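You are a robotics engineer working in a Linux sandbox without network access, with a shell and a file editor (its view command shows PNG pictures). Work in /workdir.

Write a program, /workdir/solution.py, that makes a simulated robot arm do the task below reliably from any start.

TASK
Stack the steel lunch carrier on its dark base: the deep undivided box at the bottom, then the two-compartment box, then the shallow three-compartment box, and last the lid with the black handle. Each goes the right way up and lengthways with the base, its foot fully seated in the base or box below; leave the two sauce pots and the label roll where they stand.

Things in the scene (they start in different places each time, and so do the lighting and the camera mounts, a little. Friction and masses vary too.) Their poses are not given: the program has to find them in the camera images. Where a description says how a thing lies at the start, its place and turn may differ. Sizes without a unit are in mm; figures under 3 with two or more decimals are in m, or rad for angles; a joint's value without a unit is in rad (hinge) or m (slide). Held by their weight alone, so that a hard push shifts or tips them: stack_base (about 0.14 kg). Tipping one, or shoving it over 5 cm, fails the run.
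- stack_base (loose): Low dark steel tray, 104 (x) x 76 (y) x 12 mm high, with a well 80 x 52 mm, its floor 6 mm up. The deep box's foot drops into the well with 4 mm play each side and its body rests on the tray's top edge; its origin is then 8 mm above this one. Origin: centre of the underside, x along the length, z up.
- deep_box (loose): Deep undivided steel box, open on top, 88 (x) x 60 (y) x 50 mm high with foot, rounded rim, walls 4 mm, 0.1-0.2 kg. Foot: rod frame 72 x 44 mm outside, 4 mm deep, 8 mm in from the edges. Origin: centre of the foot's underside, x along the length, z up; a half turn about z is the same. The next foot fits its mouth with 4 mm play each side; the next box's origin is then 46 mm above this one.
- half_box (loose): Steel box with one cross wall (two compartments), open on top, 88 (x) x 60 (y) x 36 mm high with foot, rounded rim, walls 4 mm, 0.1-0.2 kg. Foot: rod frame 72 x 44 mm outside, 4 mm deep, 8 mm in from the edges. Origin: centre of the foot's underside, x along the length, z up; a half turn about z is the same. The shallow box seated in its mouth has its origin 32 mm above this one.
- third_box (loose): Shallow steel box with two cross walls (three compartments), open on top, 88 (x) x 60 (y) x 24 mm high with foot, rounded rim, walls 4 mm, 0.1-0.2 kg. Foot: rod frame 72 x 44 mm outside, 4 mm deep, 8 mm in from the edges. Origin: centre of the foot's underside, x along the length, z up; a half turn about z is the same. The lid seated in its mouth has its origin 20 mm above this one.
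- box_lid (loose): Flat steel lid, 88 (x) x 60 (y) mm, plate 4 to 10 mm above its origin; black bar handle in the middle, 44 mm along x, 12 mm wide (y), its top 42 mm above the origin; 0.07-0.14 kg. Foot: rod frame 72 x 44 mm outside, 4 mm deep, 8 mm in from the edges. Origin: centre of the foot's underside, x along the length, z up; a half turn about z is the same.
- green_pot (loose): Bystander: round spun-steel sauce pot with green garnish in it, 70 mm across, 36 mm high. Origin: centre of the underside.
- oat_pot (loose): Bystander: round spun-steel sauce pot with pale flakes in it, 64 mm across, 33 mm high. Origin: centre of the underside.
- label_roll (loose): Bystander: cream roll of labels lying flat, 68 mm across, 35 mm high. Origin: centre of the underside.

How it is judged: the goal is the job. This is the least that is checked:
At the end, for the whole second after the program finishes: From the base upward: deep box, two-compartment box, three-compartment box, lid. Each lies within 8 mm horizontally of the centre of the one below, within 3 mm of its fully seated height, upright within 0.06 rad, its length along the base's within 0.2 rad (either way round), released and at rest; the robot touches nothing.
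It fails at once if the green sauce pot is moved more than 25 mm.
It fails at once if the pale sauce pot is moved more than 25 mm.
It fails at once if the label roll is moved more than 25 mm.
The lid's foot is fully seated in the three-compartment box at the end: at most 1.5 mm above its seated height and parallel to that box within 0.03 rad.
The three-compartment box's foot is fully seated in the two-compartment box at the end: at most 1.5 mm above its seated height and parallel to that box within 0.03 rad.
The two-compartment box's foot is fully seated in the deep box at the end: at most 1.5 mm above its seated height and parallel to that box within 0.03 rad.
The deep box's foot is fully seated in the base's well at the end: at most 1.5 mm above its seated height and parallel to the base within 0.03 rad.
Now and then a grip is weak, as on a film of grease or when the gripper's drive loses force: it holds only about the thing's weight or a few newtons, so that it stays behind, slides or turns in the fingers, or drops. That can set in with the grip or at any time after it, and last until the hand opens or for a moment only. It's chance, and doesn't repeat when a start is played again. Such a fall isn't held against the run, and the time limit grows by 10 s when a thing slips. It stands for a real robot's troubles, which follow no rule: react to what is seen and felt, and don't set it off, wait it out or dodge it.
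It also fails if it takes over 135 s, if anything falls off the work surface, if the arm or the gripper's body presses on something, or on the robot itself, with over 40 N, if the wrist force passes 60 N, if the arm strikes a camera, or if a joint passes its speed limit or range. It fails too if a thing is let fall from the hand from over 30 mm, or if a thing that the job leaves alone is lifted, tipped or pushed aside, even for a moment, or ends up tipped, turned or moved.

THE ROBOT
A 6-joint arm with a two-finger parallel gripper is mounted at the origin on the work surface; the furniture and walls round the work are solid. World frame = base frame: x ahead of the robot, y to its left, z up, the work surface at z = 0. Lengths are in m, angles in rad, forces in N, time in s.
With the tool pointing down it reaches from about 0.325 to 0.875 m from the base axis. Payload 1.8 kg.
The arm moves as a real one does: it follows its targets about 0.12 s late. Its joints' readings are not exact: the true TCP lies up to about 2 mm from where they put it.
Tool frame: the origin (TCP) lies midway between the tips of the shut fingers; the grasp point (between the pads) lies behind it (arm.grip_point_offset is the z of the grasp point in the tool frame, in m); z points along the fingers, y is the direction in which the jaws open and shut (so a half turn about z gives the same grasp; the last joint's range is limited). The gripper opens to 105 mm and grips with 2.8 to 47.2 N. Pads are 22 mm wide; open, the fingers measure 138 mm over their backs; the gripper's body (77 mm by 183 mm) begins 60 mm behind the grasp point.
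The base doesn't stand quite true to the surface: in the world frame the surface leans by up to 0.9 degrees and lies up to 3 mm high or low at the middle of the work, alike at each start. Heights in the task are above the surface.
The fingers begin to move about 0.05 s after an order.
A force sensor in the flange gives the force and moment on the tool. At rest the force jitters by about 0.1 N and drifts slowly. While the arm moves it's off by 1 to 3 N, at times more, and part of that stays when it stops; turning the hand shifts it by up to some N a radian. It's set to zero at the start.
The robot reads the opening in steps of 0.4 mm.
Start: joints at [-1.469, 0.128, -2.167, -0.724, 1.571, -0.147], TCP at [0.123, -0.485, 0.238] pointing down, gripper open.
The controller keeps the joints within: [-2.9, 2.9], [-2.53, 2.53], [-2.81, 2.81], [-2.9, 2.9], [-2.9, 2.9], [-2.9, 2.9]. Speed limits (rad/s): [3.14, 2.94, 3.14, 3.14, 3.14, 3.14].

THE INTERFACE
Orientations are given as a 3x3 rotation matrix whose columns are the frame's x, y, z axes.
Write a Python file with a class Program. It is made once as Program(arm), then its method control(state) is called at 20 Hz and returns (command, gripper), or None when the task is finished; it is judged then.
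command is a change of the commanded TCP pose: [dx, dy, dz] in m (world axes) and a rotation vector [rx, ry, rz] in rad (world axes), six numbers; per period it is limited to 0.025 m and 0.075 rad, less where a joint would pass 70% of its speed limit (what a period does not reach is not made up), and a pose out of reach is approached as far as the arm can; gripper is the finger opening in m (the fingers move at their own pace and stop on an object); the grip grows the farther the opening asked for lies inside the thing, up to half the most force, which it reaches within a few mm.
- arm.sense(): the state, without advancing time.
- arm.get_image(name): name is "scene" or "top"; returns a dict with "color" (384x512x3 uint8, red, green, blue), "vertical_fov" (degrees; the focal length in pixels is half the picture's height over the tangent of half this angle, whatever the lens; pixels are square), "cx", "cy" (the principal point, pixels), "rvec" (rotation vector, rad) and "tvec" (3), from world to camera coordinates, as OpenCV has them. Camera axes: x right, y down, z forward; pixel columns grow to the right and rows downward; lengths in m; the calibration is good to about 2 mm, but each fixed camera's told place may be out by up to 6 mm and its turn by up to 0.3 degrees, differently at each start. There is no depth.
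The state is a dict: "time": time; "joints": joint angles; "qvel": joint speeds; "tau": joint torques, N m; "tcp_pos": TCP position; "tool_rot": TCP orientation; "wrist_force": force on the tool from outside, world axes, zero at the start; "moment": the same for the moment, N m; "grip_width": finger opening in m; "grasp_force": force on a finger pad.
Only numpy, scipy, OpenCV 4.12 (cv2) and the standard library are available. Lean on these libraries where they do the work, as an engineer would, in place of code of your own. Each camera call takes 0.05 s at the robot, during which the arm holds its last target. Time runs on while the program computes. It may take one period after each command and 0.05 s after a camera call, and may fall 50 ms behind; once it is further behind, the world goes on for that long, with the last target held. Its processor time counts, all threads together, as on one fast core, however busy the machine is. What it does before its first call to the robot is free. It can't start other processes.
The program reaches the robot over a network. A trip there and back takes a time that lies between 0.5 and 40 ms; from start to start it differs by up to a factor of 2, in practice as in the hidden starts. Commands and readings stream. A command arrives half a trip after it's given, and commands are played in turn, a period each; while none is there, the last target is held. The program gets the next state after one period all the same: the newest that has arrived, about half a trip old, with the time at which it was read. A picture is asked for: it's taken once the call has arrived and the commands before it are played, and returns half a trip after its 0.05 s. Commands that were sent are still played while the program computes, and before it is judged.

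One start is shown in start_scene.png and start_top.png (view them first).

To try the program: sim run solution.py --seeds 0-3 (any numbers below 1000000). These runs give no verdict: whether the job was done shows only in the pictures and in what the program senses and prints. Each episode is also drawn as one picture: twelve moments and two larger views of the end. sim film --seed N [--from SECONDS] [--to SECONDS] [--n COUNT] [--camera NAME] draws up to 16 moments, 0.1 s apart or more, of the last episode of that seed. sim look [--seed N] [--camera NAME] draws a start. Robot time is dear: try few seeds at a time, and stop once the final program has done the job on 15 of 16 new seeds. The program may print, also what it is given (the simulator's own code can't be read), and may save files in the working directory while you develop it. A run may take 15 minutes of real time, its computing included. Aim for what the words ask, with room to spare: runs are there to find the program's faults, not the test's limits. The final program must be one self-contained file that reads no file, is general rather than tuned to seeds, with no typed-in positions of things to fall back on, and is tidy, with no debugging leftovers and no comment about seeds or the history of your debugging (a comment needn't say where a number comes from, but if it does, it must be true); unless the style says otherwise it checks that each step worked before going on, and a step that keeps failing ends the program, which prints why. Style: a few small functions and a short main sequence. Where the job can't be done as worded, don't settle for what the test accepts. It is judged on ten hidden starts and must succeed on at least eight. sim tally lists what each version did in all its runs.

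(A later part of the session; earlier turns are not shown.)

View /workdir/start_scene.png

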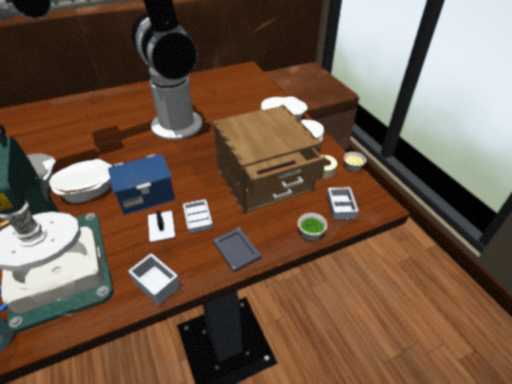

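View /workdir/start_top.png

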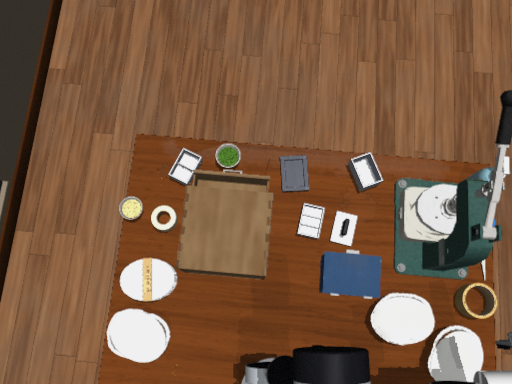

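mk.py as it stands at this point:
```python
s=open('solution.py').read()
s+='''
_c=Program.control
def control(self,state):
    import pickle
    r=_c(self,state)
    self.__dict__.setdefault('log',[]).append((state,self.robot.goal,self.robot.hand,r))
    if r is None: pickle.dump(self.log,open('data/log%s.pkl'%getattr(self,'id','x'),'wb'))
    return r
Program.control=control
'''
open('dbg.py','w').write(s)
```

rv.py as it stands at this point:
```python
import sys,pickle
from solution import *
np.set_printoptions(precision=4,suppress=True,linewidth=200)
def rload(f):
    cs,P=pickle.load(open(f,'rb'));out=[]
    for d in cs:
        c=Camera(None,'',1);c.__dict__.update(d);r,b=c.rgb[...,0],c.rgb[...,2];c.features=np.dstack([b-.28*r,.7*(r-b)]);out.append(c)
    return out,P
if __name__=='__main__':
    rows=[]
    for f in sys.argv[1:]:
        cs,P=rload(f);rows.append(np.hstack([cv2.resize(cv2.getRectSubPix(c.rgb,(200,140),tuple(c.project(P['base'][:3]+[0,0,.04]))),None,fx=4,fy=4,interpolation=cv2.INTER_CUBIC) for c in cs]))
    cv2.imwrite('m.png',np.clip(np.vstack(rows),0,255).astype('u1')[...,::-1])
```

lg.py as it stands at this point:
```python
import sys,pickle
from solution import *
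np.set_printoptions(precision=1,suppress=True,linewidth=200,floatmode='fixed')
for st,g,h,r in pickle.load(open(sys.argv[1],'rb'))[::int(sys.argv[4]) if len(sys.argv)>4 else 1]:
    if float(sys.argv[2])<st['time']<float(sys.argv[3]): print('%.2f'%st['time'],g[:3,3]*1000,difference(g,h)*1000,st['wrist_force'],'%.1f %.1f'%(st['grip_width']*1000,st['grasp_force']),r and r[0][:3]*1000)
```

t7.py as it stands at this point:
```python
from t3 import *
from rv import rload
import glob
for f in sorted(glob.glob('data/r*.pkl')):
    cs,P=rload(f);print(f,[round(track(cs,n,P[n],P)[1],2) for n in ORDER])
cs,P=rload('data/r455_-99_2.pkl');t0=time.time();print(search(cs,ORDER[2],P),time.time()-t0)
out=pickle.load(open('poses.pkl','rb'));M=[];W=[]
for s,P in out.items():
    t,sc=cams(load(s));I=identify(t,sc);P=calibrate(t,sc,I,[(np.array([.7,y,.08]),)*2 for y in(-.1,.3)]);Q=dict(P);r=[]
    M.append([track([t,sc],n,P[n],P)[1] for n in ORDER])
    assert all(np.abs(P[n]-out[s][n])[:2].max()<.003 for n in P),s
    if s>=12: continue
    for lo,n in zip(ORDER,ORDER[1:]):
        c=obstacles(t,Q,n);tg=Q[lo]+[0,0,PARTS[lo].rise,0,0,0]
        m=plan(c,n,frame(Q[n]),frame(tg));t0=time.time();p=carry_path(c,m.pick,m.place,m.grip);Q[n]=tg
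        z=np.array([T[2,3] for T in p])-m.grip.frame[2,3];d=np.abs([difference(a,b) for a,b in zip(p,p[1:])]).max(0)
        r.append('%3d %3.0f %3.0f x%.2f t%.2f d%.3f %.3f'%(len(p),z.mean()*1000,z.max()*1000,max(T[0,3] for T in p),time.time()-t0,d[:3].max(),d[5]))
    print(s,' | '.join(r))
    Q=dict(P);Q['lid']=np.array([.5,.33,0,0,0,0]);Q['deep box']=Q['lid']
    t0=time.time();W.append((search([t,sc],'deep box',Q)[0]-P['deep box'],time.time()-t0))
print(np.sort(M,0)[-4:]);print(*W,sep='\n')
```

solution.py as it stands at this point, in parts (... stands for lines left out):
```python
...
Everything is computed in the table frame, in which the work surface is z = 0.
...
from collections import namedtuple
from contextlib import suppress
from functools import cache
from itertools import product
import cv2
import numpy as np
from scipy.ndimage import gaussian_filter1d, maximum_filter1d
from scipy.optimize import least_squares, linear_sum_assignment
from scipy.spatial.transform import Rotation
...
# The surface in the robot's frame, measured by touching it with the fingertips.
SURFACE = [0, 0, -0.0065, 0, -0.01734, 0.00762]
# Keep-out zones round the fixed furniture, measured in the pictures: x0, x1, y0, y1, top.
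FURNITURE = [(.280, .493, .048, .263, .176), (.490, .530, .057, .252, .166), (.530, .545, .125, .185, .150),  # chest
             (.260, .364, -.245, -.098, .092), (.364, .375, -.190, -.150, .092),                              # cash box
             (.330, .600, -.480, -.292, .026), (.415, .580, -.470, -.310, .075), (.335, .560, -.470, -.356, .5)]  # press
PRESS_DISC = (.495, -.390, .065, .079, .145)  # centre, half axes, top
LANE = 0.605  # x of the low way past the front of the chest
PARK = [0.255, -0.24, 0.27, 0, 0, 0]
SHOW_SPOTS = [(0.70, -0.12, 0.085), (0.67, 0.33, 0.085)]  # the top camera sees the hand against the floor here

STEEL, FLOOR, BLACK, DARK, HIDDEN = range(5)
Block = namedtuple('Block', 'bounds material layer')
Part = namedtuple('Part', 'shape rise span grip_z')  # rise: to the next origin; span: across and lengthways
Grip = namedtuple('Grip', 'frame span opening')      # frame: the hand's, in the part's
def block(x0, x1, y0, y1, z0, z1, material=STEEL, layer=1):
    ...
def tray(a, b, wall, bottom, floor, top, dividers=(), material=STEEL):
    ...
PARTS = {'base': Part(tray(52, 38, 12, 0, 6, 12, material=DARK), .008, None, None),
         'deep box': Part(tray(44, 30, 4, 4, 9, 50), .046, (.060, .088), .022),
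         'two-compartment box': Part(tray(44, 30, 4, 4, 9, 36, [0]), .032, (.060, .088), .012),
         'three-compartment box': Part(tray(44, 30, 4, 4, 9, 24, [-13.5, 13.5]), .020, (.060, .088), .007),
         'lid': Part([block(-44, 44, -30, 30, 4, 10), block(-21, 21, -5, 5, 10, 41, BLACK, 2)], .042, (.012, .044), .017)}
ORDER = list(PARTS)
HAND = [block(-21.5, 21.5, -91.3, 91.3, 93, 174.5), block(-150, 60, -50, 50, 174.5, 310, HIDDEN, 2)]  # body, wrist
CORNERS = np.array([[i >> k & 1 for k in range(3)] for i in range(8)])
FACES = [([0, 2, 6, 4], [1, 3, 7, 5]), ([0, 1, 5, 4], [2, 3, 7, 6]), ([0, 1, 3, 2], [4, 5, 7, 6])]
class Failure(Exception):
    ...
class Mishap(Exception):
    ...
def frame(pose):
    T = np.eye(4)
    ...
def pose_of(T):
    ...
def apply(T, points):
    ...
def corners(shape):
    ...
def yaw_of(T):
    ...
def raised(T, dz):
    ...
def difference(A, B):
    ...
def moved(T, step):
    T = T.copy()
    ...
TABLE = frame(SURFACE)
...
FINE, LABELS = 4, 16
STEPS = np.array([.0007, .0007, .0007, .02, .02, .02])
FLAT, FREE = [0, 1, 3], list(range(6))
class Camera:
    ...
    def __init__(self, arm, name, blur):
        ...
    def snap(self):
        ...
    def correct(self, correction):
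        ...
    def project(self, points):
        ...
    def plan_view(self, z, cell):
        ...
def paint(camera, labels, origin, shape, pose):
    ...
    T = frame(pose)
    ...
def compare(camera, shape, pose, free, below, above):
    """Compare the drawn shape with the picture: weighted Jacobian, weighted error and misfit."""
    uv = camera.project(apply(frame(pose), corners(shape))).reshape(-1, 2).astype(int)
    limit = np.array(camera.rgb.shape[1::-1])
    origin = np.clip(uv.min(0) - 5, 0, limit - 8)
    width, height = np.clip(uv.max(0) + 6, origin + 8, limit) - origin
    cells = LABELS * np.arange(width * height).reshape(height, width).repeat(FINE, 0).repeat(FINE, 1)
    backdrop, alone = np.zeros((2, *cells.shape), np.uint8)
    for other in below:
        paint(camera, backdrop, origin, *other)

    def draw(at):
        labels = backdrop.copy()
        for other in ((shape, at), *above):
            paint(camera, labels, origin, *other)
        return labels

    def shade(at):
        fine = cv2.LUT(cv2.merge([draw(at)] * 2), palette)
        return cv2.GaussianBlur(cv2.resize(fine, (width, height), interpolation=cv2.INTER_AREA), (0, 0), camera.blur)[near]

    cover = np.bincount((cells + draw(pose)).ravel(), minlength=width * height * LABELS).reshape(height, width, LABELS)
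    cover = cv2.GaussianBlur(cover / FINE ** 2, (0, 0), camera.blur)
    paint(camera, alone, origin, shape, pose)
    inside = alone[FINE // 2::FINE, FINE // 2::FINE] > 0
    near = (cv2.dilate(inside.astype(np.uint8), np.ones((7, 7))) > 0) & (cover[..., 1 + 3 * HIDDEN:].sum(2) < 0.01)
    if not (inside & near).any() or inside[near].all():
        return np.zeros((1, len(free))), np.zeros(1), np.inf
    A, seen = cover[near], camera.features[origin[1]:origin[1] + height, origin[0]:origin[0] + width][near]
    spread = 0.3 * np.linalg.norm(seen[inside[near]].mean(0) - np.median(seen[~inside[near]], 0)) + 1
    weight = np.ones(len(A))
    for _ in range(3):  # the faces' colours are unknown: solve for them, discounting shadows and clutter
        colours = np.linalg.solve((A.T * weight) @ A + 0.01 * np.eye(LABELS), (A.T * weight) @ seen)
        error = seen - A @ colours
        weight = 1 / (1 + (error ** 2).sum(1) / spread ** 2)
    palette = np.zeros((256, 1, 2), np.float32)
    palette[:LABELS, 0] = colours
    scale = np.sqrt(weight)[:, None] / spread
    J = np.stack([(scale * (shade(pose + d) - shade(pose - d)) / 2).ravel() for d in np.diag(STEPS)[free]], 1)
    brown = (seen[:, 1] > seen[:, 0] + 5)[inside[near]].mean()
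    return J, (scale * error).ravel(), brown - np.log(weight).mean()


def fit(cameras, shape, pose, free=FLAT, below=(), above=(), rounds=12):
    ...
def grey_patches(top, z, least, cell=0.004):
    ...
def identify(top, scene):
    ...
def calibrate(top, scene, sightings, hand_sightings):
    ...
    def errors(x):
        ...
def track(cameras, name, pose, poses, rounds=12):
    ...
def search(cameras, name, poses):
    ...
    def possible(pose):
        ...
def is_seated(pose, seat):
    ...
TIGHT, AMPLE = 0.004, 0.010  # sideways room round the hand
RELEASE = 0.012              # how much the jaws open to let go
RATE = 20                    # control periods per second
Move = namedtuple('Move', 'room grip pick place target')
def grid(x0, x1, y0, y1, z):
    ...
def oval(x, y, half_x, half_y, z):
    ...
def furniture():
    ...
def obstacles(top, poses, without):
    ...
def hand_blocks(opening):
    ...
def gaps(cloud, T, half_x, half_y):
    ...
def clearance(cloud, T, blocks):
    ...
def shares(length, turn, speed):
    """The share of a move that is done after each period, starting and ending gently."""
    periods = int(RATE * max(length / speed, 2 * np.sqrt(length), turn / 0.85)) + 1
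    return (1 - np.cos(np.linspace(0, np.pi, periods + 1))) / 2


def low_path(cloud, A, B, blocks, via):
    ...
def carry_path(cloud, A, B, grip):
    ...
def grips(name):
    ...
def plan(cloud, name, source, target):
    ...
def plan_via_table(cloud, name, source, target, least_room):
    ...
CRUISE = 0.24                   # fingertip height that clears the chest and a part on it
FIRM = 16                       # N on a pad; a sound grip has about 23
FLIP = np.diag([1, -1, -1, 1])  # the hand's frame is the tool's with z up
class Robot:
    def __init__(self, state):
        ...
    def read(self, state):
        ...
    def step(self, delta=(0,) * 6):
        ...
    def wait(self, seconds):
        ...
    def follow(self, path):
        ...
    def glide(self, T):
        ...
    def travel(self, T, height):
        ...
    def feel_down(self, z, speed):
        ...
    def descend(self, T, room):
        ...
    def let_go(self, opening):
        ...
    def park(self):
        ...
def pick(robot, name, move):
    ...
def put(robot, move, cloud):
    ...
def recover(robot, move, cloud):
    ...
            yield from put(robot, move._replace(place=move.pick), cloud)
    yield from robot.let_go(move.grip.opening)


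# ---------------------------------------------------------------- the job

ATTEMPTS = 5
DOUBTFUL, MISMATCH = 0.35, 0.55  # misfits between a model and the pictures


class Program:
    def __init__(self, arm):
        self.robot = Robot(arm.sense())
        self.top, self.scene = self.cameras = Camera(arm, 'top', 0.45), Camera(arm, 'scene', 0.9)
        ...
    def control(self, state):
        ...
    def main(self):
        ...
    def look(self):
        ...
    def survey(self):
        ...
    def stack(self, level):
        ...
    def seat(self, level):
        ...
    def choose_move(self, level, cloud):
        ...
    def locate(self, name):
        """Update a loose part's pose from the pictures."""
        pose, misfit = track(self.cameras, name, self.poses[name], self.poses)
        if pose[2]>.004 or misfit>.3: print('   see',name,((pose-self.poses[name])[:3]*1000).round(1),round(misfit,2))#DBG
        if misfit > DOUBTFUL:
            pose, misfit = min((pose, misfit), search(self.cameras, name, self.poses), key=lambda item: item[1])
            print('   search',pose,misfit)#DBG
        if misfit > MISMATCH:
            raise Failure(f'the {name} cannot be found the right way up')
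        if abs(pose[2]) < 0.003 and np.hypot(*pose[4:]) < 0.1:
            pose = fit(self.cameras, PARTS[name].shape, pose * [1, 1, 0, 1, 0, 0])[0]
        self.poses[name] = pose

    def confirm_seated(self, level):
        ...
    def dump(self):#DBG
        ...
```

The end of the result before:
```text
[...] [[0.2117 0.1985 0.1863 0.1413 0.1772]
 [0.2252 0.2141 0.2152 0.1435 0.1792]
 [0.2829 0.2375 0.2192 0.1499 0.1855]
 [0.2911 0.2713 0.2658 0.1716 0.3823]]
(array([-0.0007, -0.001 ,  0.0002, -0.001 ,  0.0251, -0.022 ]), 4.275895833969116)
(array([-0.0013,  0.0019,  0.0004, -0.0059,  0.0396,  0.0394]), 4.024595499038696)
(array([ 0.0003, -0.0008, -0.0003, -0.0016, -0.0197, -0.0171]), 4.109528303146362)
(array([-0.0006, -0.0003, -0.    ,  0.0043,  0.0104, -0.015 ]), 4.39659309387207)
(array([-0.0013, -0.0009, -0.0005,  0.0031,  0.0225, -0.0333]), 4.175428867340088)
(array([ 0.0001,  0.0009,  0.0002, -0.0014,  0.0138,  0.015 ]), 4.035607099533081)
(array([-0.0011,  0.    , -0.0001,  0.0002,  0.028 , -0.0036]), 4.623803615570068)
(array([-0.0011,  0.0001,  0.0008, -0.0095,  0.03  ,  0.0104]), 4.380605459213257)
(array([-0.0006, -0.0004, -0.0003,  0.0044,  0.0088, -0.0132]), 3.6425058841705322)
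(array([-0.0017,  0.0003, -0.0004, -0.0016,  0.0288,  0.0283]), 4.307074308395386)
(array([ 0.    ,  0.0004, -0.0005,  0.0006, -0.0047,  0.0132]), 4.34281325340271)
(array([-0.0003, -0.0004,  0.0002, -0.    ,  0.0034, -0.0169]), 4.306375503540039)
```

```bash
cd /workdir; sed -i 's/^LANE = 0.605/LANE = 0.615/; s/spread = 0.3 \* np.linalg.norm(seen\[inside.*/spread = 0.6 * np.linalg.norm(seen.std(0)) + 1/; s/ or inside\[near\].all():/:/' solution.py; sed -i 's/round(track(cs,n,P\[n\],P)\[1\],2)/float(round(track(cs,n,P[n],P)[1],2))/; s/    Q=dict(P);Q\[.lid/    if s>3: continue\n&/; s/^cs,P=rload(.*/&;print(track(cs,ORDER[2],np.array([.479,-.361,.028,.04,.3,-.317]),P))/' t7.py
cat >> t7.py <<'E'
# what a part that is absent scores
for s in range(3):
    t,sc=cams(load(s));I=identify(t,sc);P=calibrate(t,sc,I,[(np.array([.7,y,.08]),)*2 for y in(-.1,.3)])
    Q=dict(P);Q['ghost']=P['deep box'];S.PARTS['ghost']=PARTS['deep box'];Q['deep box']=np.array([.5,.33,0,0,0,0.]);print(search([t,sc],'deep box',Q));del S.PARTS['ghost']
E
OMP_NUM_THREADS=1 python3 t7.py
```

```text
data/r430_-43_1.pkl [0.49, 0.23, 0.1, 0.12, 0.13]
data/r430_-43_2.pkl [0.58, 0.34, 0.16, 0.12, 0.13]
data/r430_-43_3.pkl [0.58, 0.34, 0.16, 0.13, 0.13]
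data/r430_-43_4.pkl [0.59, 0.48, 0.33, 0.11, 0.13]
data/r430_-43_5.pkl [0.62, 0.64, 0.64, 0.4, 0.13]
data/r455_-99_1.pkl [0.57, 0.09, 0.09, 0.08, 0.04]
data/r455_-99_2.pkl [0.63, 0.38, 1.12, 0.08, 0.04]
data/r480_-246_1.pkl [0.59, 0.07, 0.1, 0.06, 0.03]
data/r480_-246_2.pkl [0.72, 0.42, 0.23, 0.06, 0.03]
data/r480_-246_3.pkl [0.75, 0.68, 0.72, 0.29, 0.03]
data/r480_-246_4.pkl [0.72, 0.67, 0.79, 0.67, 0.21]
data/r529_394_1.pkl [0.68, 0.15, 0.11, 0.06, 0.06]
data/r529_394_2.pkl [0.81, 0.53, 0.24, 0.06, 0.06]
data/r529_394_3.pkl [0.82, 0.59, 0.63, 0.23, 0.06]
data/r529_394_4.pkl [0.77, 0.56, 0.66, 0.57, 0.11]
data/r575_-28_1.pkl [0.59, 0.08, 0.07, 0.05, 0.06]
data/r575_-28_2.pkl [0.82, 0.43, 0.08, 0.05, 0.06]
data/r575_-28_3.pkl [0.84, 0.48, 0.29, 0.07, 0.06]
data/r575_-28_4.pkl [0.82, 0.78, 0.57, 0.43, 0.08]
data/r609_-220_1.pkl [0.62, 0.07, 0.07, 0.06, 0.06]
data/r609_-220_2.pkl [0.68, 0.42, 0.08, 0.06, 0.06]
data/r609_-220_3.pkl [0.73, 0.66, 0.4, 0.09, 0.06]
data/r609_-220_4.pkl [0.72, 0.66, 0.6, 0.45, 0.06]
(array([ 0.4527, -0.0995,  0.0544, -0.4371,  0.0072, -0.0205]), np.float64(0.1483867520446131)) 3.6515867710113525
(array([ 0.4839, -0.3618,  0.0302,  0.1548,  0.1602, -0.3467]), np.float64(0.7068681777594149))
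0  26  29  32 x0.61 t0.02 d0.013 0.064 |  29  61  78 x0.61 t0.03 d0.016 0.002 |  26 102 110 x0.61 t0.03 d0.012 0.009 |  71  74 130 x0.61 t0.07 d0.017 0.015
1  32  37  44 x0.57 t0.04 d0.014 0.039 |  56 106 159 x0.61 t0.05 d0.017 0.013 |  28 105 110 x0.57 t0.03 d0.008 0.066 |  27 118 130 x0.60 t0.03 d0.013 0.063
2  26  29  32 x0.56 t0.03 d0.012 0.007 |  27  67  78 x0.48 t0.04 d0.015 0.013 |  69  69 110 x0.61 t0.06 d0.017 0.012 |  24 125 130 x0.57 t0.03 d0.014 0.016
3  28  54  61 x0.58 t0.03 d0.014 0.053 |  86  93 159 x0.61 t0.07 d0.017 0.003 |  24 105 110 x0.61 t0.02 d0.012 0.051 |  24 123 130 x0.47 t0.03 d0.013 0.051
4  26  41  56 x0.56 t0.03 d0.012 0.001 |  25 142 165 x0.44 t0.04 d0.014 0.046 |  26 102 110 x0.61 t0.03 d0.014 0.044 |  74  76 130 x0.61 t0.06 d0.017 0.013
5  75  43  58 x0.61 t0.06 d0.017 0.010 |  58  59  78 x0.61 t0.05 d0.017 0.001 |  73  73 110 x0.61 t0.07 d0.017 0.013 |  90  90 130 x0.61 t0.09 d0.017 0.006
6  60  90 149 x0.61 t0.05 d0.017 0.001 |  62  58  92 x0.61 t0.05 d0.017 0.012 |  59 165 196 x0.57 t0.06 d0.017 0.014 |  43  93 130 x0.61 t0.04 d0.017 0.008
7  25  29  32 x0.59 t0.03 d0.013 0.064 |  24  69  78 x0.59 t0.02 d0.013 0.012 |  55  87 110 x0.61 t0.05 d0.017 0.008 |  33 122 130 x0.59 t0.03 d0.007 0.065
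8  56  39  58 x0.61 t0.05 d0.017 0.023 |  70  95 159 x0.61 t0.06 d0.017 0.018 |  81  76 110 x0.61 t0.07 d0.017 0.011 |  64  91 130 x0.61 t0.05 d0.017 0.004
9  29  30  32 x0.61 t0.03 d0.015 0.024 |  32  77  91 x0.60 t0.03 d0.014 0.042 |  26  95 110 x0.60 t0.02 d0.016 0.000 |  48  87 130 x0.61 t0.05 d0.017 0.002
10  26  53  58 x0.57 t0.03 d0.011 0.063 |  28  62  78 x0.59 t0.03 d0.012 0.016 |  77  70 110 x0.61 t0.07 d0.017 0.018 |  31 122 130 x0.45 t0.04 d0.009 0.064
11  25  28  32 x0.47 t0.04 d0.014 0.011 |  66 105 159 x0.61 t0.05 d0.017 0.020 |  32  95 110 x0.60 t0.04 d0.011 0.065 |  27 118 130 x0.61 t0.03 d0.016 0.037
[[0.2222 0.1807 0.166  0.1287 0.1482]
 [0.2334 0.2092 0.1942 0.1378 0.1535]
 [0.2888 0.2193 0.1991 0.1423 0.1631]
 [0.2917 0.2409 0.2426 0.166  0.1724]]
(array([-0.0006, -0.0009,  0.0001, -0.0013,  0.0234, -0.0211]), 4.196085691452026)
(array([-0.0012,  0.0019,  0.0003, -0.0074,  0.0384,  0.0396]), 4.050866603851318)
(array([ 0.0003, -0.0008, -0.0002, -0.0015, -0.0202, -0.0181]), 4.414749622344971)
(array([-0.0006, -0.0002, -0.    ,  0.0048,  0.0089, -0.0136]), 4.74373722076416)
(array([ 0.4589, -0.2134,  0.0339,  0.1633,  0.0112, -0.0455]), np.float64(0.5346862089188541))
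(array([ 0.4324, -0.2151,  0.0566, -0.204 ,  0.059 ,  0.0086]), np.float64(0.6915557763570812))
(array([ 0.4371, -0.0464,  0.0124, -0.3323, -0.2352, -0.0607]), np.float64(0.4302966196988826))
```

```bash
cd /workdir; sed -i 's/^DOUBTFUL, MISMATCH = 0.35, 0.55/DOUBTFUL, MISMATCH = 0.3, 0.42/' solution.py; python3 mk.py; for s in 4 30 49 50; do sim run dbg.py --seeds $s | grep -v "hand \["; done
```

```text
seed 4: ran (75.62 s, 1.95 s of it while the program computed)
  peaks (forces smoothed over 0.04 s; joint_speed as a share of its limit): {'wrist_N': 8.54, 'joint_speed': 0.54}
  printed:
    {'base': [0.455, -0.1, -0.424], 'deep box': [0.569, -0.232, -0.408], 'two-compartment box': [0.439, -0.247, 0.047], 'three-compartment box': [0.616, -0.031, 0.054], 'lid': [0.572, 0.393, 0.109]}
    deep box
       grip 17.7583 0.087841 23.57712060213089 0.01 [0.    0.    0.022]
       touch 22.8583 -1.9 23.577418327331543 [ 0.0005 -0.0008]
       see deep box [-0.8 -0.8  0.6] 0.09
       seat [-0.4 -1.1  0.6] [ 0.002  0.014 -0.023]
    two-compartment box
       grip 35.6 0.087841 23.598472666635644 0.0013253773353233966 [ 0.    -0.018  0.012]
       touch 42.2 -0.0 23.605895396322012 [ 0.0006 -0.0004]
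       see two-compartment box [-1.7 -0.1  0.4] 0.15
       seat [-1.5 -0.8  0.4] [-0.016  0.002 -0.02 ]
    three-compartment box
       grip 51.05 0.059943 23.577737817540765 0.01 [0.    0.    0.007]
       touch 56.15 0.4 23.57900275848806 [ 0.0006 -0.0011]
       see three-compartment box [ 0.  -1.1 -0.2] 0.19
       seat [ 0.5 -1.  -0.2] [-0.002  0.006 -0.024]
    lid
       grip 64.5583 0.012064 23.56594741344452 0.01 [0.    0.    0.017]
       touch 71.6583 0.1 23.567772209644318 [ 0.0006 -0.0012]
       see lid [-0.3 -0.1 -0.9] 0.14
       seat [-0.3 -0.2 -0.9] [-0.005  0.002 -0.014]
    The carrier is stacked.
seed 4 drawn, picture: /workdir/pics/film_74_4.png
1 run
seed 30: ran (86.25 s, 17.78 s of it while the program computed)
  peaks (forces smoothed over 0.04 s; joint_speed as a share of its limit): {'wrist_N': 6.29, 'joint_speed': 0.7}
  printed:
    {'base': [0.58, -0.266, 0.109], 'deep box': [0.495, -0.105, -0.744], 'two-compartment box': [0.449, -0.214, -0.026], 'three-compartment box': [0.551, -0.005, 0.345], 'lid': [0.562, 0.394, 0.709]}
    deep box
       grip 17.5667 0.087841 23.584524393081665 0.01 [0.    0.006 0.022]
       touch 23.1667 -1.3 23.585516810417175 [ 0.0004 -0.001 ]
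       see deep box [ 0.4 -0.5 -1.5] 0.41
       search [ 0.58053897 -0.26603276  0.00648549  0.11018808  0.00248621  0.01882319] 0.41052359640678
       seat [ 0.3 -0.5 -1.5] [0.001 0.002 0.019]
    two-compartment box
       grip 35.525 0.059943 23.561352789402008 0.004357413345839325 [0.012 0.    0.012]
       touch 41.075 -1.8 23.56535106897354 [ 0.0005 -0.0008]
       see two-compartment box [ 1.1 -0.3 -1.5] 0.39
       search [ 0.5820258  -0.26680347  0.05236389  0.11321211  0.01101126  0.02128507] 0.39079205702636444
       seat [ 1.3 -0.4 -1.6] [0.002 0.011 0.021]
    three-compartment box
       grip 54.95 0.087841 23.59909071587026 0.01 [0.    0.    0.007]
       touch 60.1 0.4 23.60130705870688 [-0.0015 -0.0027]
       see three-compartment box [-2.7 -1.9 -0.5] 0.4
       search [ 0.5796705  -0.26888889  0.08537302  0.11610764  0.00393113  0.04994332] 0.39746117241305745
       seat [-2.9 -1.5 -0.6] [0.003 0.004 0.05 ]
    lid
       grip 72.5083 0.012064 23.591102063655853 0.01 [0.006 0.    0.017]
       touch 79.8583 0.0 23.591601848602295 [-0.0016 -0.0027]
       see lid [-2.2 -1.7 -0.7] 0.43
       search [ 0.57771861 -0.27161731  0.10533354  0.12893481 -0.02641289 -0.01873034] 0.4301120971065589
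    Stopped: the lid cannot be found the right way up.
seed 30 drawn, picture: /workdir/pics/film_75_30.png
1 run
seed 49: ran (74.3 s, 2.38 s of it while the program computed)
  peaks (forces smoothed over 0.04 s; joint_speed as a share of its limit): {'wrist_N': 6.25, 'joint_speed': 0.67}
  printed:
    {'base': [0.555, -0.157, 0.119], 'deep box': [0.564, 0.388, 0.617], 'two-compartment box': [0.552, -0.017, 0.177], 'three-compartment box': [0.434, -0.047, 0.249], 'lid': [0.453, -0.249, -0.622]}
    deep box
       grip 19.25 0.059943 23.528645932674408 0.01 [0.    0.    0.022]
       touch 26.45 -1.7 23.51324111223221 [ 0.0006 -0.0012]
       see deep box [ 0.7 -0.5 -0.5] 0.07
       seat [ 0.7 -0.6 -0.5] [ 0.002 -0.003  0.004]
    two-compartment box
       grip 34.4833 0.087841 23.580933809280396 0.00829142247047611 [0.    0.    0.012]
       touch 39.4333 -1.1 23.579567670822144 [ 0.0003 -0.001 ]
       see two-compartment box [-0.6 -1.  -0.4] 0.08
       seat [-0.7 -1.  -0.4] [ 0.001  0.007 -0.001]
    three-compartment box
       grip 47.7667 0.087841 23.57032662257552 0.01 [0.    0.006 0.007]
       touch 52.8667 -0.3 23.56951542198658 [ 0.0004 -0.0011]
       see three-compartment box [-0.7 -1.4 -0.3] 0.11
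       seat [-0.9 -1.3 -0.3] [0.005 0.014 0.003]
    lid
       grip 64.55 0.012064 23.552018702030182 -0.0003094104943365955 [-0.012  0.     0.017]
       touch 70.25 -0.0 23.5618856549263 [ 0.0009 -0.0003]
       see lid [ 2.5  1.5 -0.6] 0.06
       seat [ 2.6  1.1 -0.6] [-0.013  0.013  0.006]
    The carrier is stacked.
seed 49 drawn, picture: /workdir/pics/film_76_49.png
1 run
seed 50: ran (95.11 s, 3.02 s of it while the program computed)
  peaks (forces smoothed over 0.04 s; joint_speed as a share of its limit): {'wrist_N': 7.27, 'joint_speed': 0.7}
  printed:
    {'base': [0.558, -0.019, 0.472], 'deep box': [0.45, -0.166, 0.106], 'two-compartment box': [0.586, 0.351, -0.013], 'three-compartment box': [0.429, -0.064, 0.484], 'lid': [0.546, -0.256, 0.026]}
    deep box
       grip 17.3667 0.059943 23.573853559792042 0.01 [0.    0.    0.028]
       touch 23.1667 -1.9 23.573847273364663 [ 0.0004 -0.0011]
       seat [-161.9  -80.7   -8. ] [ 0.678  0.    -0.   ]
       seat [-162.   -80.6   -8. ] [ 0.677  0.    -0.   ]
    deep box
       grip 30.8 0.087841 11.618105918169022 0.01 [0.    0.    0.022]
    The deep box: the grip is weak.
    31.05 [ 0.45220368 -0.16633125  0.03021065]
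       touch 35.2 None 11.56196415424347 [ 0.0002 -0.0006]
       seat [-162.  -82.   -8.] [ 0.667  0.    -0.   ]
       seat [-162.   -81.9   -8. ] [ 0.667  0.    -0.   ]
    deep box
       grip 42.8333 0.087841 23.57373297214508 0.01 [0.    0.    0.022]
       touch 47.9833 -1.8 23.570753037929535 [ 0.0007 -0.0005]
       see deep box [ 0.7 -3.6 -0.3] 0.22
       seat [-1.  -3.5 -0.3] [ 0.003  0.021 -0.023]
    two-compartment box
       grip 57.0583 0.087841 23.592569231987 0.01 [0.    0.    0.012]
       touch 63.3083 -0.1 23.599456250667572 [0.0016 0.0002]
       see two-compartment box [ 0.8 -0.8 -0.4] 0.23
       seat [ 0.3 -1.1 -0.4] [-0.007  0.027 -0.037]
    three-compartment box
       grip 71.9333 0.059943 23.595236325636506 0.004751160017299513 [0.    0.    0.007]
       touch 77.1333 -0.4 23.59972905367613 [0.0021 0.0002]
       see three-compartment box [ 1.4  2.6 -0.5] 0.12
       seat [ 2.4  1.7 -0.5] [-0.011  0.015 -0.008]
    lid
       grip 85.35 0.043732 23.59997659921646 0.01 [0.    0.    0.017]
       touch 90.75 -1.0 23.602939546108246 [0.0022 0.0004]
       see lid [-0.2  0.1 -0.7] 0.14
       seat [-0.1  0.2 -0.7] [0.002 0.006 0.013]
    The carrier is stacked.
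seed 50 drawn, picture: /workdir/pics/film_77_50.png
1 run
```

```bash
cd /workdir; python3 rv.py data/r5[78]?_-26?_[14].pkl; cat > t8.py <<'E'
from rv import *
import glob
for f in sorted(glob.glob('data/r5[78]?_-26?_?.pkl')):
    cs,P=rload(f);n=ORDER[int(f[-5])];print([track([c],n,P[n],P,1)[1] for c in cs])
for f in glob.glob('data/log*.pkl'):
    L=pickle.load(open(f,'rb'));last=0
    for st,g,h,r in L:
        q=np.abs(st['qvel'])/3.14
        if q.max()>.63 and st['time']>last+1: last=st['time'];print(f,round(last,1),q.round(2),h[:3,3],r[0])
E
python3 t8.py
```

View /workdir/m.png

```text
[np.float64(0.4488921993211657), np.float64(0.4673438588524011)]
[np.float64(0.4203027591632486), np.float64(0.4961479439057908)]
[np.float64(0.5421857926348316), np.float64(0.5125460587732327)]
[np.float64(0.4621008390385327), np.float64(0.5084658343607079)]
data/log555_-156.pkl 30.4 [0.27 0.16 0.08 0.09 0.   0.65] [ 0.3395 -0.1724  0.2583] [ 0.0141  0.0106 -0.0011  0.0011  0.0005 -0.0658]
data/log555_-156.pkl 43.8 [0.23 0.08 0.   0.07 0.   0.63] [ 0.3124 -0.1744  0.2621] [ 0.009   0.0101 -0.0013  0.0012  0.0005 -0.0667]
data/log580_-265.pkl 50.9 [0.3  0.15 0.06 0.1  0.   0.65] [ 0.3179 -0.185   0.2605] [ 0.0156  0.0125 -0.0012  0.0011  0.0005 -0.0648]
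data/log480_-246.pkl 28.3 [0.39 0.11 0.   0.11 0.01 0.64] [ 0.3311 -0.0724  0.2537] [ 0.0085  0.0196 -0.0017  0.0007  0.0003 -0.0427]
data/log558_-19.pkl 50.0 [0.26 0.25 0.2  0.03 0.01 0.65] [ 0.4484 -0.1032  0.2532] [-0.0175 -0.0128  0.0013 -0.0011 -0.0005  0.0634]
data/log558_-19.pkl 92.6 [0.26 0.24 0.19 0.05 0.01 0.65] [ 0.4407 -0.1048  0.2525] [-0.0169 -0.0123  0.0013 -0.0011 -0.0005  0.0618]
data/log529_394.pkl 13.5 [0.35 0.18 0.   0.19 0.   0.64] [ 0.3293 -0.1859  0.2494] [ 0.0137  0.0141 -0.0043  0.0008  0.0004 -0.0464]
```

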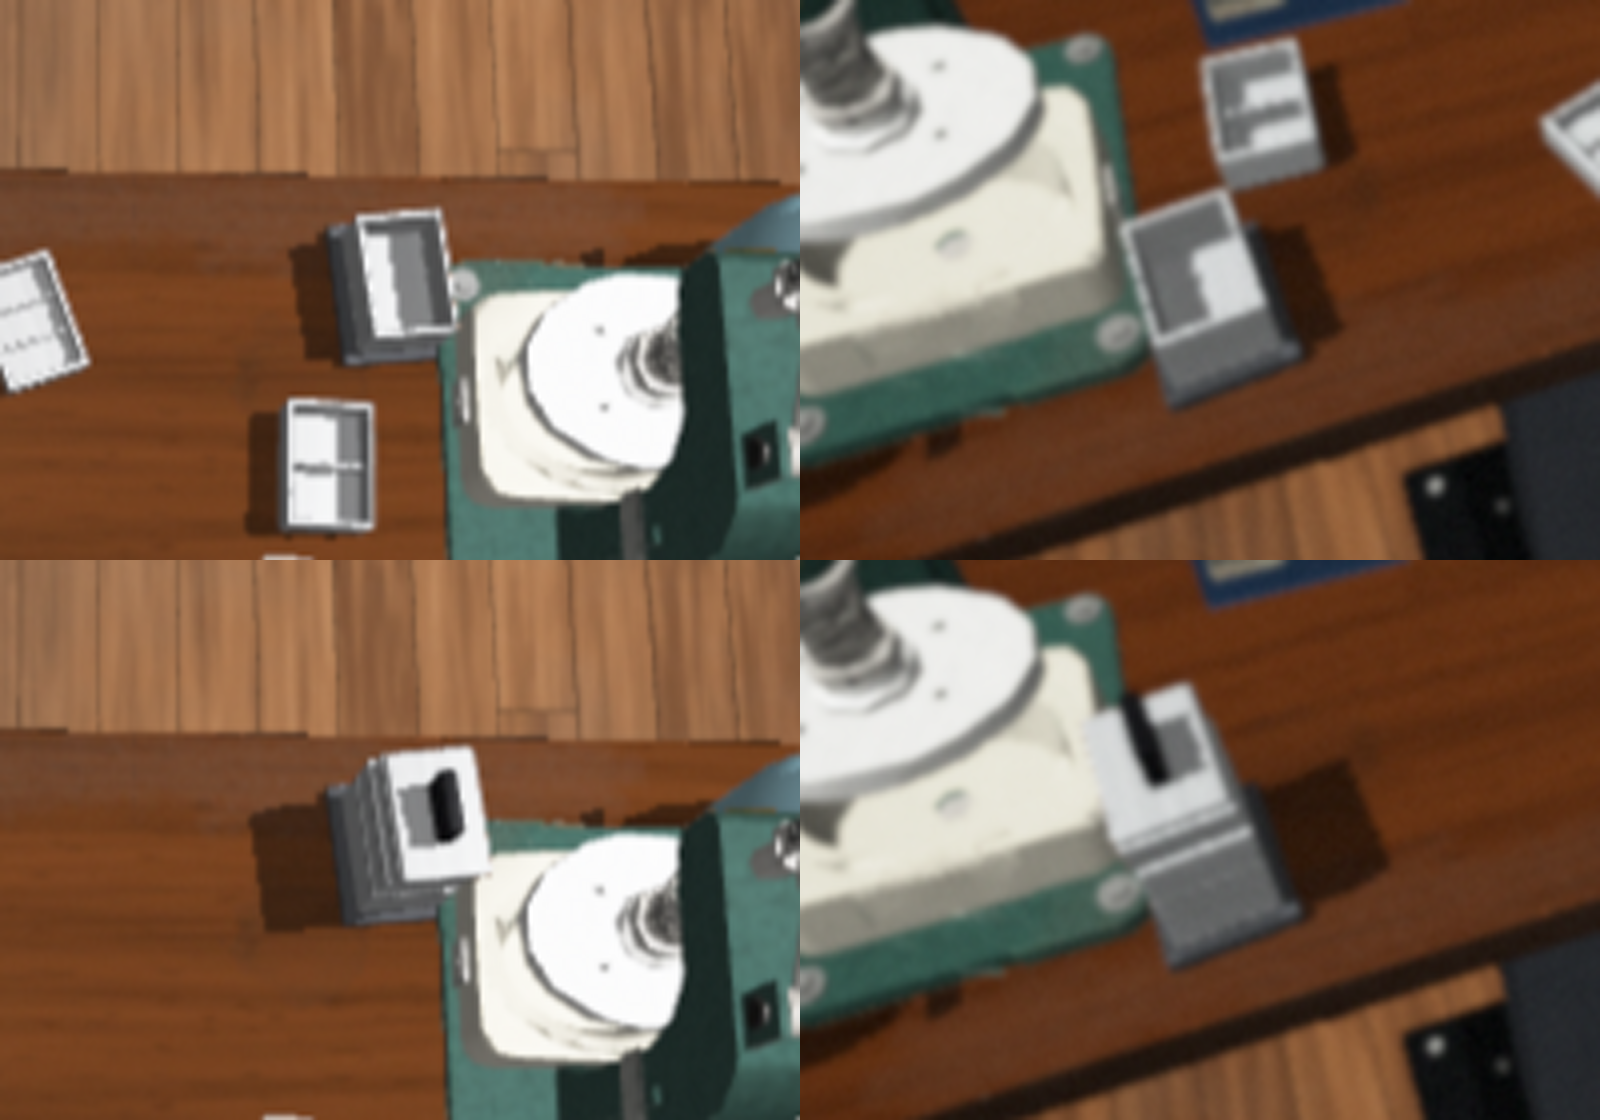

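```bash
cd /workdir; python3 lg.py data/log558_-19.pkl 42 48.8 3; python3 - <<'E'
s=open('solution.py').read()
def rep(a,b):
    global s
    assert a in s,a
    s=s.replace(a,b)
rep("2 * np.sqrt(length), turn / 0.85))","2 * np.sqrt(length), turn / 0.85, turn / 1.2 + length / 0.45))")
rep('''        if misfit > DOUBTFUL:
            pose, misfit = min((pose, misfit), search(self.cameras, name, self.poses), key=lambda item: item[1])
            print('   search',pose,misfit)#DBG
        if misfit > MISMATCH:
            raise Failure(f'the {name} cannot be found the right way up')
''','''        as_expected = np.linalg.norm(pose[:3] - self.poses[name][:3]) < 0.008
        if misfit > (POOR_MATCH if as_expected else GOOD_MATCH):
            pose, misfit = min((pose, misfit), search(self.cameras, name, self.poses), key=lambda item: item[1])
            print('   search',pose,misfit)#DBG
            if misfit > FAIR_MATCH:
                raise Failure(f'the {name} cannot be found the right way up')
''')
rep("DOUBTFUL, MISMATCH = 0.3, 0.42","GOOD_MATCH, FAIR_MATCH, POOR_MATCH = 0.25, 0.45, 0.65")
open('solution.py','w').write(s)
E
cat > t8.py <<'E'
from rv import *
import glob
for k in (1,2,3):
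  cs,P=rload(f'data/r558_-19_{k}.pkl');n=ORDER[1];print(P[n],*[fit(c,PARTS[n].shape,P[n]) for c in ([cs[0]],[cs[1]],cs)],sep='\n')
E
python3 t8.py; python3 rv.py data/r558_-19_[23].pkl
```

View /workdir/m.png

```text
42.13 [ 451.2 -166.2   22.0] [-3.4  1.3 -2.3  4.1  7.5 -0.2] [ 0.8 -1.9 -0.3] 104.1 0.0 [0.0 0.0 0.0]
42.28 [ 451.2 -166.2   22.0] [-1.7  0.4 -1.4  1.6  3.2 -0.1] [ 0.9 -2.1 -0.0] 104.1 0.0 [0.0 0.0 0.0]
42.43 [ 451.2 -166.2   22.0] [-1.2  0.2 -1.2  1.2  2.4 -0.1] [ 0.9 -1.7 -0.1] 101.8 0.0 [0.0 0.0 0.0]
42.58 [ 451.2 -166.2   22.0] [-0.9 -0.1 -0.7  0.3  1.5 -0.1] [ 0.9 -2.2 -1.2] 87.8 23.6 [0.0 0.0 0.0]
42.73 [ 451.2 -166.2   22.0] [-0.4 -0.4  0.4 -0.8 -0.5 -0.0] [ 1.0 -1.9 -1.3] 87.8 23.6 [0.0 0.0 0.0]
42.88 [ 451.2 -166.2   27.2] [-0.2 -0.5 -4.5 -1.1 -1.1 -0.0] [ 0.8 -2.0 -1.3] 87.8 23.6 [-0.1 -0.0  3.7]
43.03 [ 451.2 -166.2   37.0] [  1.3  -1.3 -10.1  -4.1  -6.4   0.1] [ 1.0 -2.1 -1.7] 87.8 23.6 [-0.0 -0.0  1.4]
43.18 [ 451.2 -166.2   45.2] [  4.0  -2.6  -5.9  -7.5 -12.5   0.2] [ 0.7 -2.5 -1.0] 87.8 23.6 [-0.1 -0.0  3.4]
43.33 [ 451.2 -166.1   50.0] [  3.9  -2.4  -3.4  -6.5 -10.7   0.2] [ 1.4 -2.3 -1.2] 87.8 23.6 [-0.0 -0.0  3.4]
43.48 [ 452.1 -164.9   61.4] [  0.7  -2.2 -10.9  -3.1  -4.5   0.0] [ 1.4 -1.7 -1.7] 87.8 23.6 [0.6 0.8 3.4]
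43.63 [ 459.9 -154.2   65.7] [ -7.8 -12.1  -6.1  -1.4  -1.5  42.8] [ 1.0 -2.4 -0.9] 87.8 23.6 [3.8 5.3 0.7]
43.78 [ 478.8 -128.2   66.0] [-23.4 -28.6   0.3  -0.2   0.2 124.9] [-0.2 -2.9 -0.5] 87.8 23.6 [ 7.4 10.1  0.2]
43.93 [504.6 -92.7  66.0] [-33.9 -41.7   1.2   1.5   1.8 185.0] [-0.3 -3.2 -1.3] 87.8 23.6 [ 9.0 12.3  0.2]
44.08 [530.4 -57.3  65.9] [-34.1 -44.8   4.5  -2.0  -3.5 197.7] [-0.5 -1.6 -1.5] 87.8 23.6 [ 8.2 11.2  0.2]
44.23 [549.3 -31.3  64.0] [-27.0 -35.1   6.8  -2.0  -4.2 157.9] [ 0.6 -0.0 -1.2] 87.8 23.6 [ 5.2  7.1 -1.0]
44.38 [557.1 -20.6  57.7] [-14.2 -17.1  11.9  -1.8  -4.8  75.5] [ 0.1 -0.1 -0.7] 87.8 23.6 [ 1.4  2.0 -2.2]
44.53 [558.0 -19.3  54.3] [-4.8 -3.4 10.2 -1.5 -4.3 15.2] [ 0.9 -0.4  0.1] 87.8 23.6 [ 0.1  0.1 -0.5]
44.68 [558.0 -19.3  52.7] [-3.2 -0.4  4.3 -0.7  4.4  2.0] [-0.1 -0.7 -1.1] 87.8 23.6 [ 0.0  0.0 -0.7]
44.83 [558.0 -19.3  52.7] [-2.0 -0.6  1.3 -0.9  4.5 -0.5] [ 0.0 -0.6 -0.5] 87.8 23.6 [0.0 0.0 0.0]
44.98 [558.0 -19.3  52.7] [-0.9 -0.9  0.8 -1.5  2.0 -0.9] [ 0.3 -0.7 -0.8] 87.8 23.6 [0.0 0.0 0.0]
45.13 [558.0 -19.3  52.1] [-0.3 -1.0  1.6 -1.8  0.2 -0.9] [ 0.2 -0.4 -1.0] 87.8 23.6 [ 0.0  0.0 -0.6]
45.28 [558.0 -19.3  50.3] [ 0.0 -1.0  3.2 -2.0 -0.8 -0.9] [ 0.1 -0.5 -0.8] 87.8 23.6 [ 0.0  0.0 -0.6]
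45.43 [558.0 -19.3  48.5] [ 0.0 -0.4  3.1 -2.1 -0.6  0.4] [ 0.3 -1.0 -0.6] 87.8 23.6 [ 0.0  0.0 -0.6]
45.58 [558.0 -19.3  46.7] [-0.1 -0.2  2.9 -2.0 -0.1  0.7] [ 0.3 -0.8 -0.8] 87.8 23.6 [ 0.0  0.0 -0.6]
45.73 [558.0 -19.3  44.9] [ 0.0 -0.2  3.0 -2.0 -0.5  0.7] [-0.0 -0.9 -0.5] 87.8 23.6 [ 0.0  0.0 -0.6]
45.88 [558.0 -19.3  43.1] [ 0.1 -0.2  3.0 -2.1 -0.6  0.6] [-0.1 -1.1 -0.6] 87.8 23.6 [ 0.0  0.0 -0.6]
46.03 [558.0 -19.3  41.3] [ 0.1 -0.2  3.1 -2.1 -0.7  0.6] [-0.2 -0.7 -0.6] 87.8 23.6 [ 0.0  0.0 -0.6]
46.18 [558.0 -19.3  39.5] [ 0.1 -0.3  3.1 -2.1 -0.7  0.5] [ 0.2 -0.7 -0.6] 87.8 23.6 [ 0.0  0.0 -0.6]
46.33 [558.0 -19.3  37.7] [ 0.1 -0.3  3.1 -2.1 -0.7  0.5] [-0.0 -0.9 -0.5] 87.8 23.6 [ 0.0  0.0 -0.6]
46.48 [558.0 -19.3  35.9] [ 0.1 -0.3  3.1 -2.1 -0.7  0.5] [ 0.2 -0.8 -0.5] 87.8 23.6 [ 0.0  0.0 -0.6]
46.63 [558.0 -19.3  34.4] [ 0.1 -0.3  2.8 -2.1 -0.7  0.5] [ 0.2 -0.8 -0.4] 87.8 23.6 [ 0.0  0.0 -0.3]
46.78 [558.0 -19.3  33.5] [-0.0 -0.3  1.9 -2.0 -0.4  0.4] [ 0.1 -0.4 -0.7] 87.8 23.6 [ 0.0  0.0 -0.3]
46.93 [558.0 -19.3  32.6] [ 0.1 -0.3  1.9 -2.1 -0.6  0.4] [ 0.1 -0.7 -0.5] 87.8 23.6 [ 0.0  0.0 -0.3]
47.08 [558.0 -19.3  31.7] [ 0.1 -0.4  2.1 -2.1 -0.9  0.4] [ 0.1 -0.7 -0.3] 87.8 23.6 [ 0.0  0.0 -0.3]
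47.23 [558.0 -19.3  30.8] [ 0.1 -0.4  2.0 -2.1 -0.8  0.4] [ 0.2 -0.7 -0.6] 87.8 23.6 [ 0.0  0.0 -0.3]
47.38 [558.0 -19.3  29.9] [ 0.1 -0.4  2.0 -2.1 -0.7  0.4] [-0.2 -0.6 -1.0] 87.8 23.6 [ 0.0  0.0 -0.3]
47.53 [558.0 -19.3  29.0] [ 0.1 -0.4  2.0 -2.1 -0.7  0.3] [ 0.2 -0.8 -0.8] 87.8 23.6 [ 0.0  0.0 -0.3]
47.68 [558.0 -19.3  28.1] [ 0.1 -0.4  2.0 -2.1 -0.7  0.3] [ 0.4 -0.4 -1.1] 87.8 23.6 [ 0.0  0.0 -0.3]
47.83 [558.0 -19.3  27.2] [ 0.1 -0.4  2.0 -2.1 -0.7  0.3] [ 0.3 -0.7 -0.7] 87.8 23.6 [ 0.0  0.0 -0.3]
47.98 [558.0 -19.3  27.5] [ 0.7 -0.5  1.4 -2.5 -2.9  0.3] [-1.2 -0.7  5.6] 87.8 23.6 [0.0 0.0 0.0]
48.13 [558.0 -19.3  27.5] [ 0.8 -0.5  1.3 -2.5 -3.2  0.4] [ 0.0 -1.0 -0.1] 96.1 0.0 [0.0 0.0 0.0]
48.28 [558.0 -19.3  27.5] [ 0.8 -0.5  1.4 -2.5 -3.2  0.3] [-0.0 -0.8  0.3] 99.9 0.0 [0.0 0.0 0.0]
48.43 [558.0 -19.3  33.2] [ 0.8 -0.5 -4.4 -2.5 -3.2  0.3] [-0.0 -0.7  0.1] 99.9 0.0 [-0.1 -0.0  4.3]
48.58 [558.0 -19.3  61.8] [ -0.3  -0.3 -32.9  -1.5   2.7   0.3] [ 0.1 -0.7 -0.7] 99.9 0.0 [-0.2 -0.1 11.9]
48.73 [558.0 -19.3 107.7] [  0.3  -0.2 -58.0  -0.7   7.3   0.2] [ 1.3 -0.5 -1.0] 99.9 0.0 [-0.3 -0.1 16.6]
[ 0.45   -0.165   0.      1.1537  0.      0.    ]
(array([ 0.4508, -0.165 ,  0.    ,  1.1523,  0.    ,  0.    ]), np.float64(0.12336502499380504))
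(array([ 0.4512, -0.1646,  0.    ,  1.148 ,  0.    ,  0.    ]), np.float64(0.21787304758847414))
(array([ 0.451 , -0.1648,  0.    ,  1.1501,  0.    ,  0.    ]), np.float64(0.17403701378506092))
[ 0.451  -0.1648 -0.      1.1502  0.     -0.    ]
(array([ 0.4516, -0.1664, -0.    ,  1.1431,  0.    , -0.    ]), np.float64(0.12374556089394875))
(array([ 0.4514, -0.1655, -0.    ,  1.1377,  0.    , -0.    ]), np.float64(0.196863418488654))
(array([ 0.4517, -0.166 , -0.    ,  1.1404,  0.    , -0.    ]), np.float64(0.16737659009863082))
[ 0.5585 -0.0193  0.008   0.4734  0.      0.    ]
(array([ 0.5589, -0.0214,  0.008 ,  0.4752,  0.    ,  0.    ]), np.float64(0.41355305410894644))
(array([ 0.5613, -0.0215,  0.008 ,  0.4724,  0.    ,  0.    ]), np.float64(0.3740879169962521))
(array([ 0.5599, -0.0215,  0.008 ,  0.4777,  0.    ,  0.    ]), np.float64(0.42052902975883166))
```

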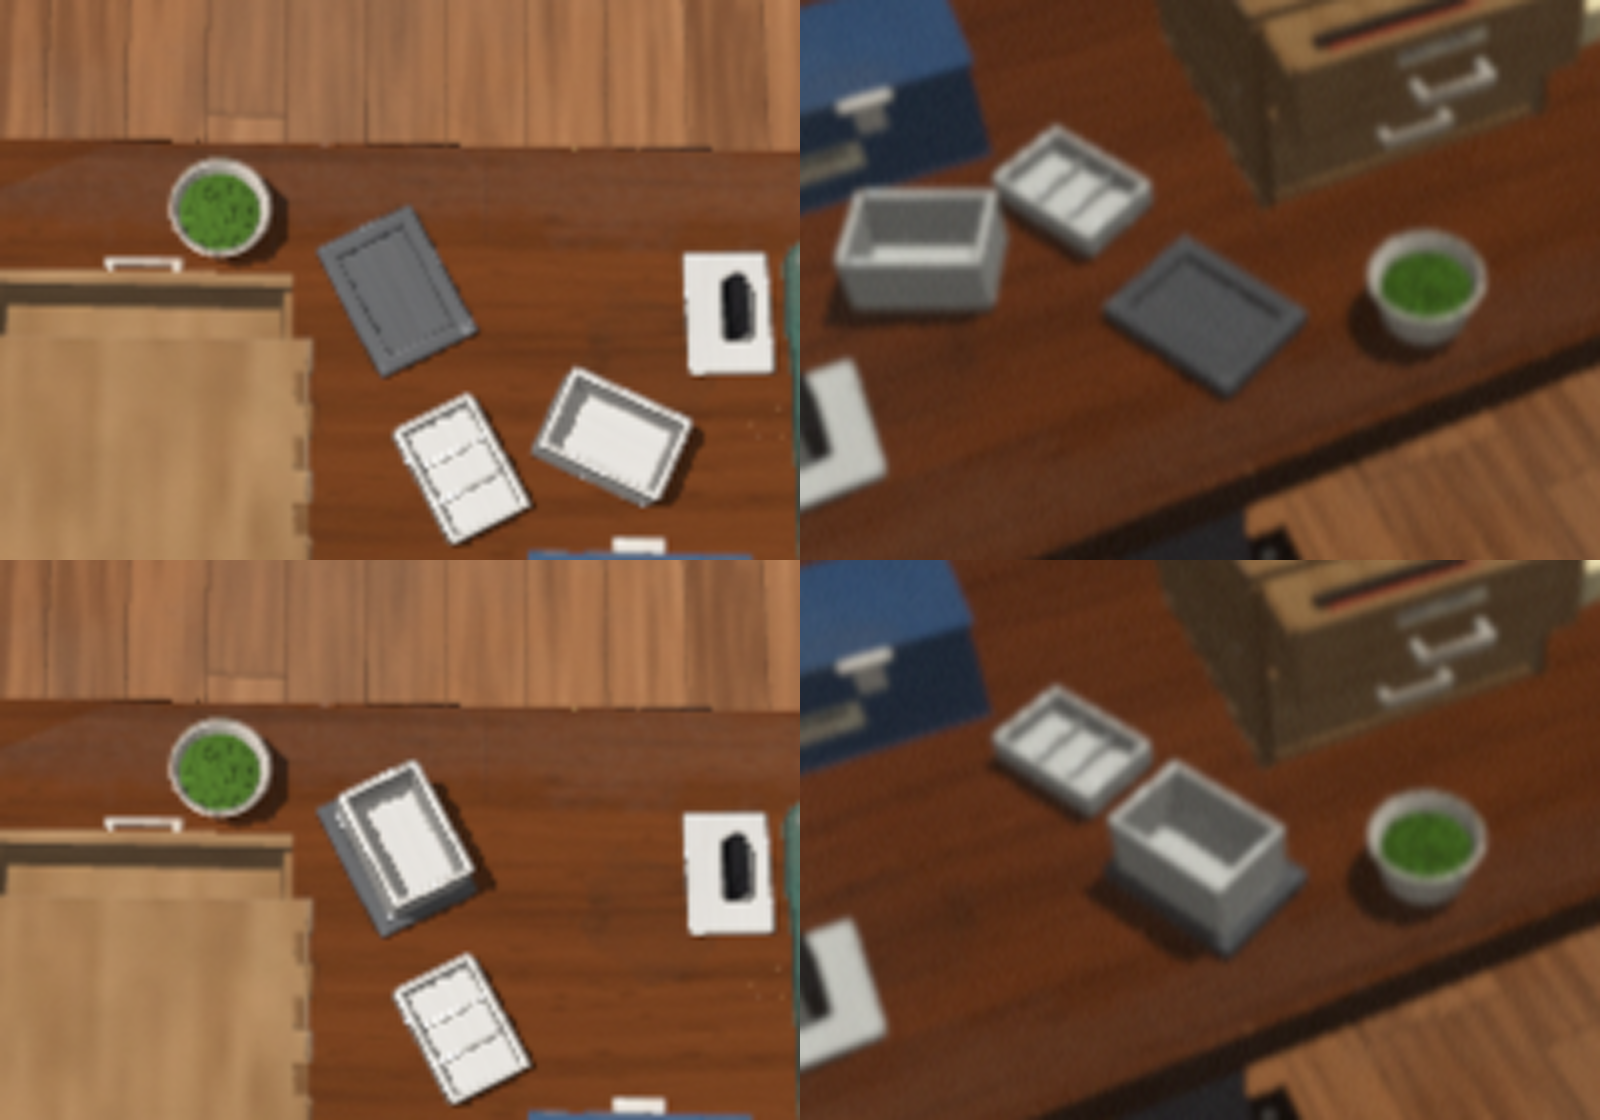

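```bash
cd /workdir; python3 mk.py; cp dbg.py inj.py; cat >> inj.py <<'E'
_put=put;_n=[0]
def put(robot,move,cloud):
    off={0:(0,.007),2:(.007,0),5:(0,-.008)}.get(_n[0],(0,0));_n[0]+=1;print('inject',off)
    yield from _put(robot,move._replace(place=move.place@frame([*off,0,0,0,0])),cloud)
E
sim run inj.py --seeds 13
```

```text
seed 13: ran (120.32 s, 3.02 s of it while the program computed)
  peaks (forces smoothed over 0.04 s; joint_speed as a share of its limit): {'wrist_N': 6.0, 'joint_speed': 0.56}
  printed:
    hand [ 0.00287718 -0.00013573] 0.20745971166592578
    hand [0.00406349 0.00022026] 0.23472124659300952
    {'base': [0.568, 0.39, -0.243], 'deep box': [0.487, -0.053, -0.727], 'two-compartment box': [0.607, -0.192, 0.425], 'three-compartment box': [0.472, -0.188, -0.119], 'lid': [0.615, -0.078, 0.004]}
    deep box
       grip 18.2417 0.059943 18.051899671554565 0.01 [0.    0.    0.022]
    inject (0, 0.007)
       touch 25.4417 None 18.00445854663849 [ 0.     -0.0006]
       see deep box [ 2.9  6.9 -0.4] 0.09
       seat [ 1.1  7.4 -0.4] [-0.006  0.016  0.026]
       seat [ 1.   5.9 -0.4] [0.003 0.016 0.026]
    deep box
       grip 35.7083 0.059943 23.472511768341064 0.01 [0.    0.    0.022]
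    inject (0, 0)
       touch 40.1583 -1.1 23.432562947273254 [ 0.0007 -0.0002]
       see deep box [-0.  -1.3 -0.4] 0.08
       seat [ 0.3 -1.3 -0.4] [-0.001  0.019  0.031]
    two-compartment box
       grip 49.2 0.059943 23.55627715587616 0.01 [0.    0.    0.012]
    inject (0.007, 0)
       touch 55.65 3.1 23.55482965707779 [ 0.0008 -0.0002]
       see two-compartment box [ 9.4 -3.2  1.4] 0.16
       seat [ 9.9 -0.6  1.4] [-0.002 -0.027  0.037]
       seat [10.1 -0.6  1.4] [-0.004 -0.027  0.037]
    two-compartment box
       grip 65.7667 0.06032 23.391660153865814 0.01 [0.    0.    0.012]
    inject (0, 0)
       touch 70.0167 0.8 23.320741653442383 [0.001 0.   ]
       see two-compartment box [ 0.4  0.2 -0.7] 0.15
       seat [ 0.4  0.3 -0.7] [-0.002  0.02   0.037]
    three-compartment box
       grip 78.5417 0.059943 23.57336701825261 0.01 [0.    0.    0.007]
    inject (0, 0)
       touch 86.0917 0.2 23.573489729315042 [0.0002 0.0004]
       see three-compartment box [ 1.6  0.1 -0.9] 0.17
       seat [ 1.5  0.5 -0.9] [0.005 0.014 0.037]
    lid
       grip 95.0 0.012064 23.566060960292816 0.01 [0.    0.    0.017]
    inject (0, -0.008)
       touch 100.75 3.5 23.575961887836456 [ 0.0007 -0.0002]
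       see lid [ -1.3 -11.6   0.9] 0.11
       seat [  1.7 -11.6   0.9] [-0.003  0.006 -0.09 ]
       seat [  1.9 -11.4   0.9] [-0.001  0.006 -0.09 ]
    lid
       grip 110.3417 0.012064 23.588553965091705 0.01 [0.    0.    0.017]
    inject (0, 0)
       touch 114.8417 -1.5 23.59279990196228 [ 0.0005 -0.0003]
       see lid [ 0.2 -1.2 -1.7] 0.08
       seat [ 0.5 -1.1 -1.7] [-0.009 -0.001 -0.02 ]
    The carrier is stacked.
seed 13 drawn, picture: /workdir/pics/film_78_13.png
1 run
```

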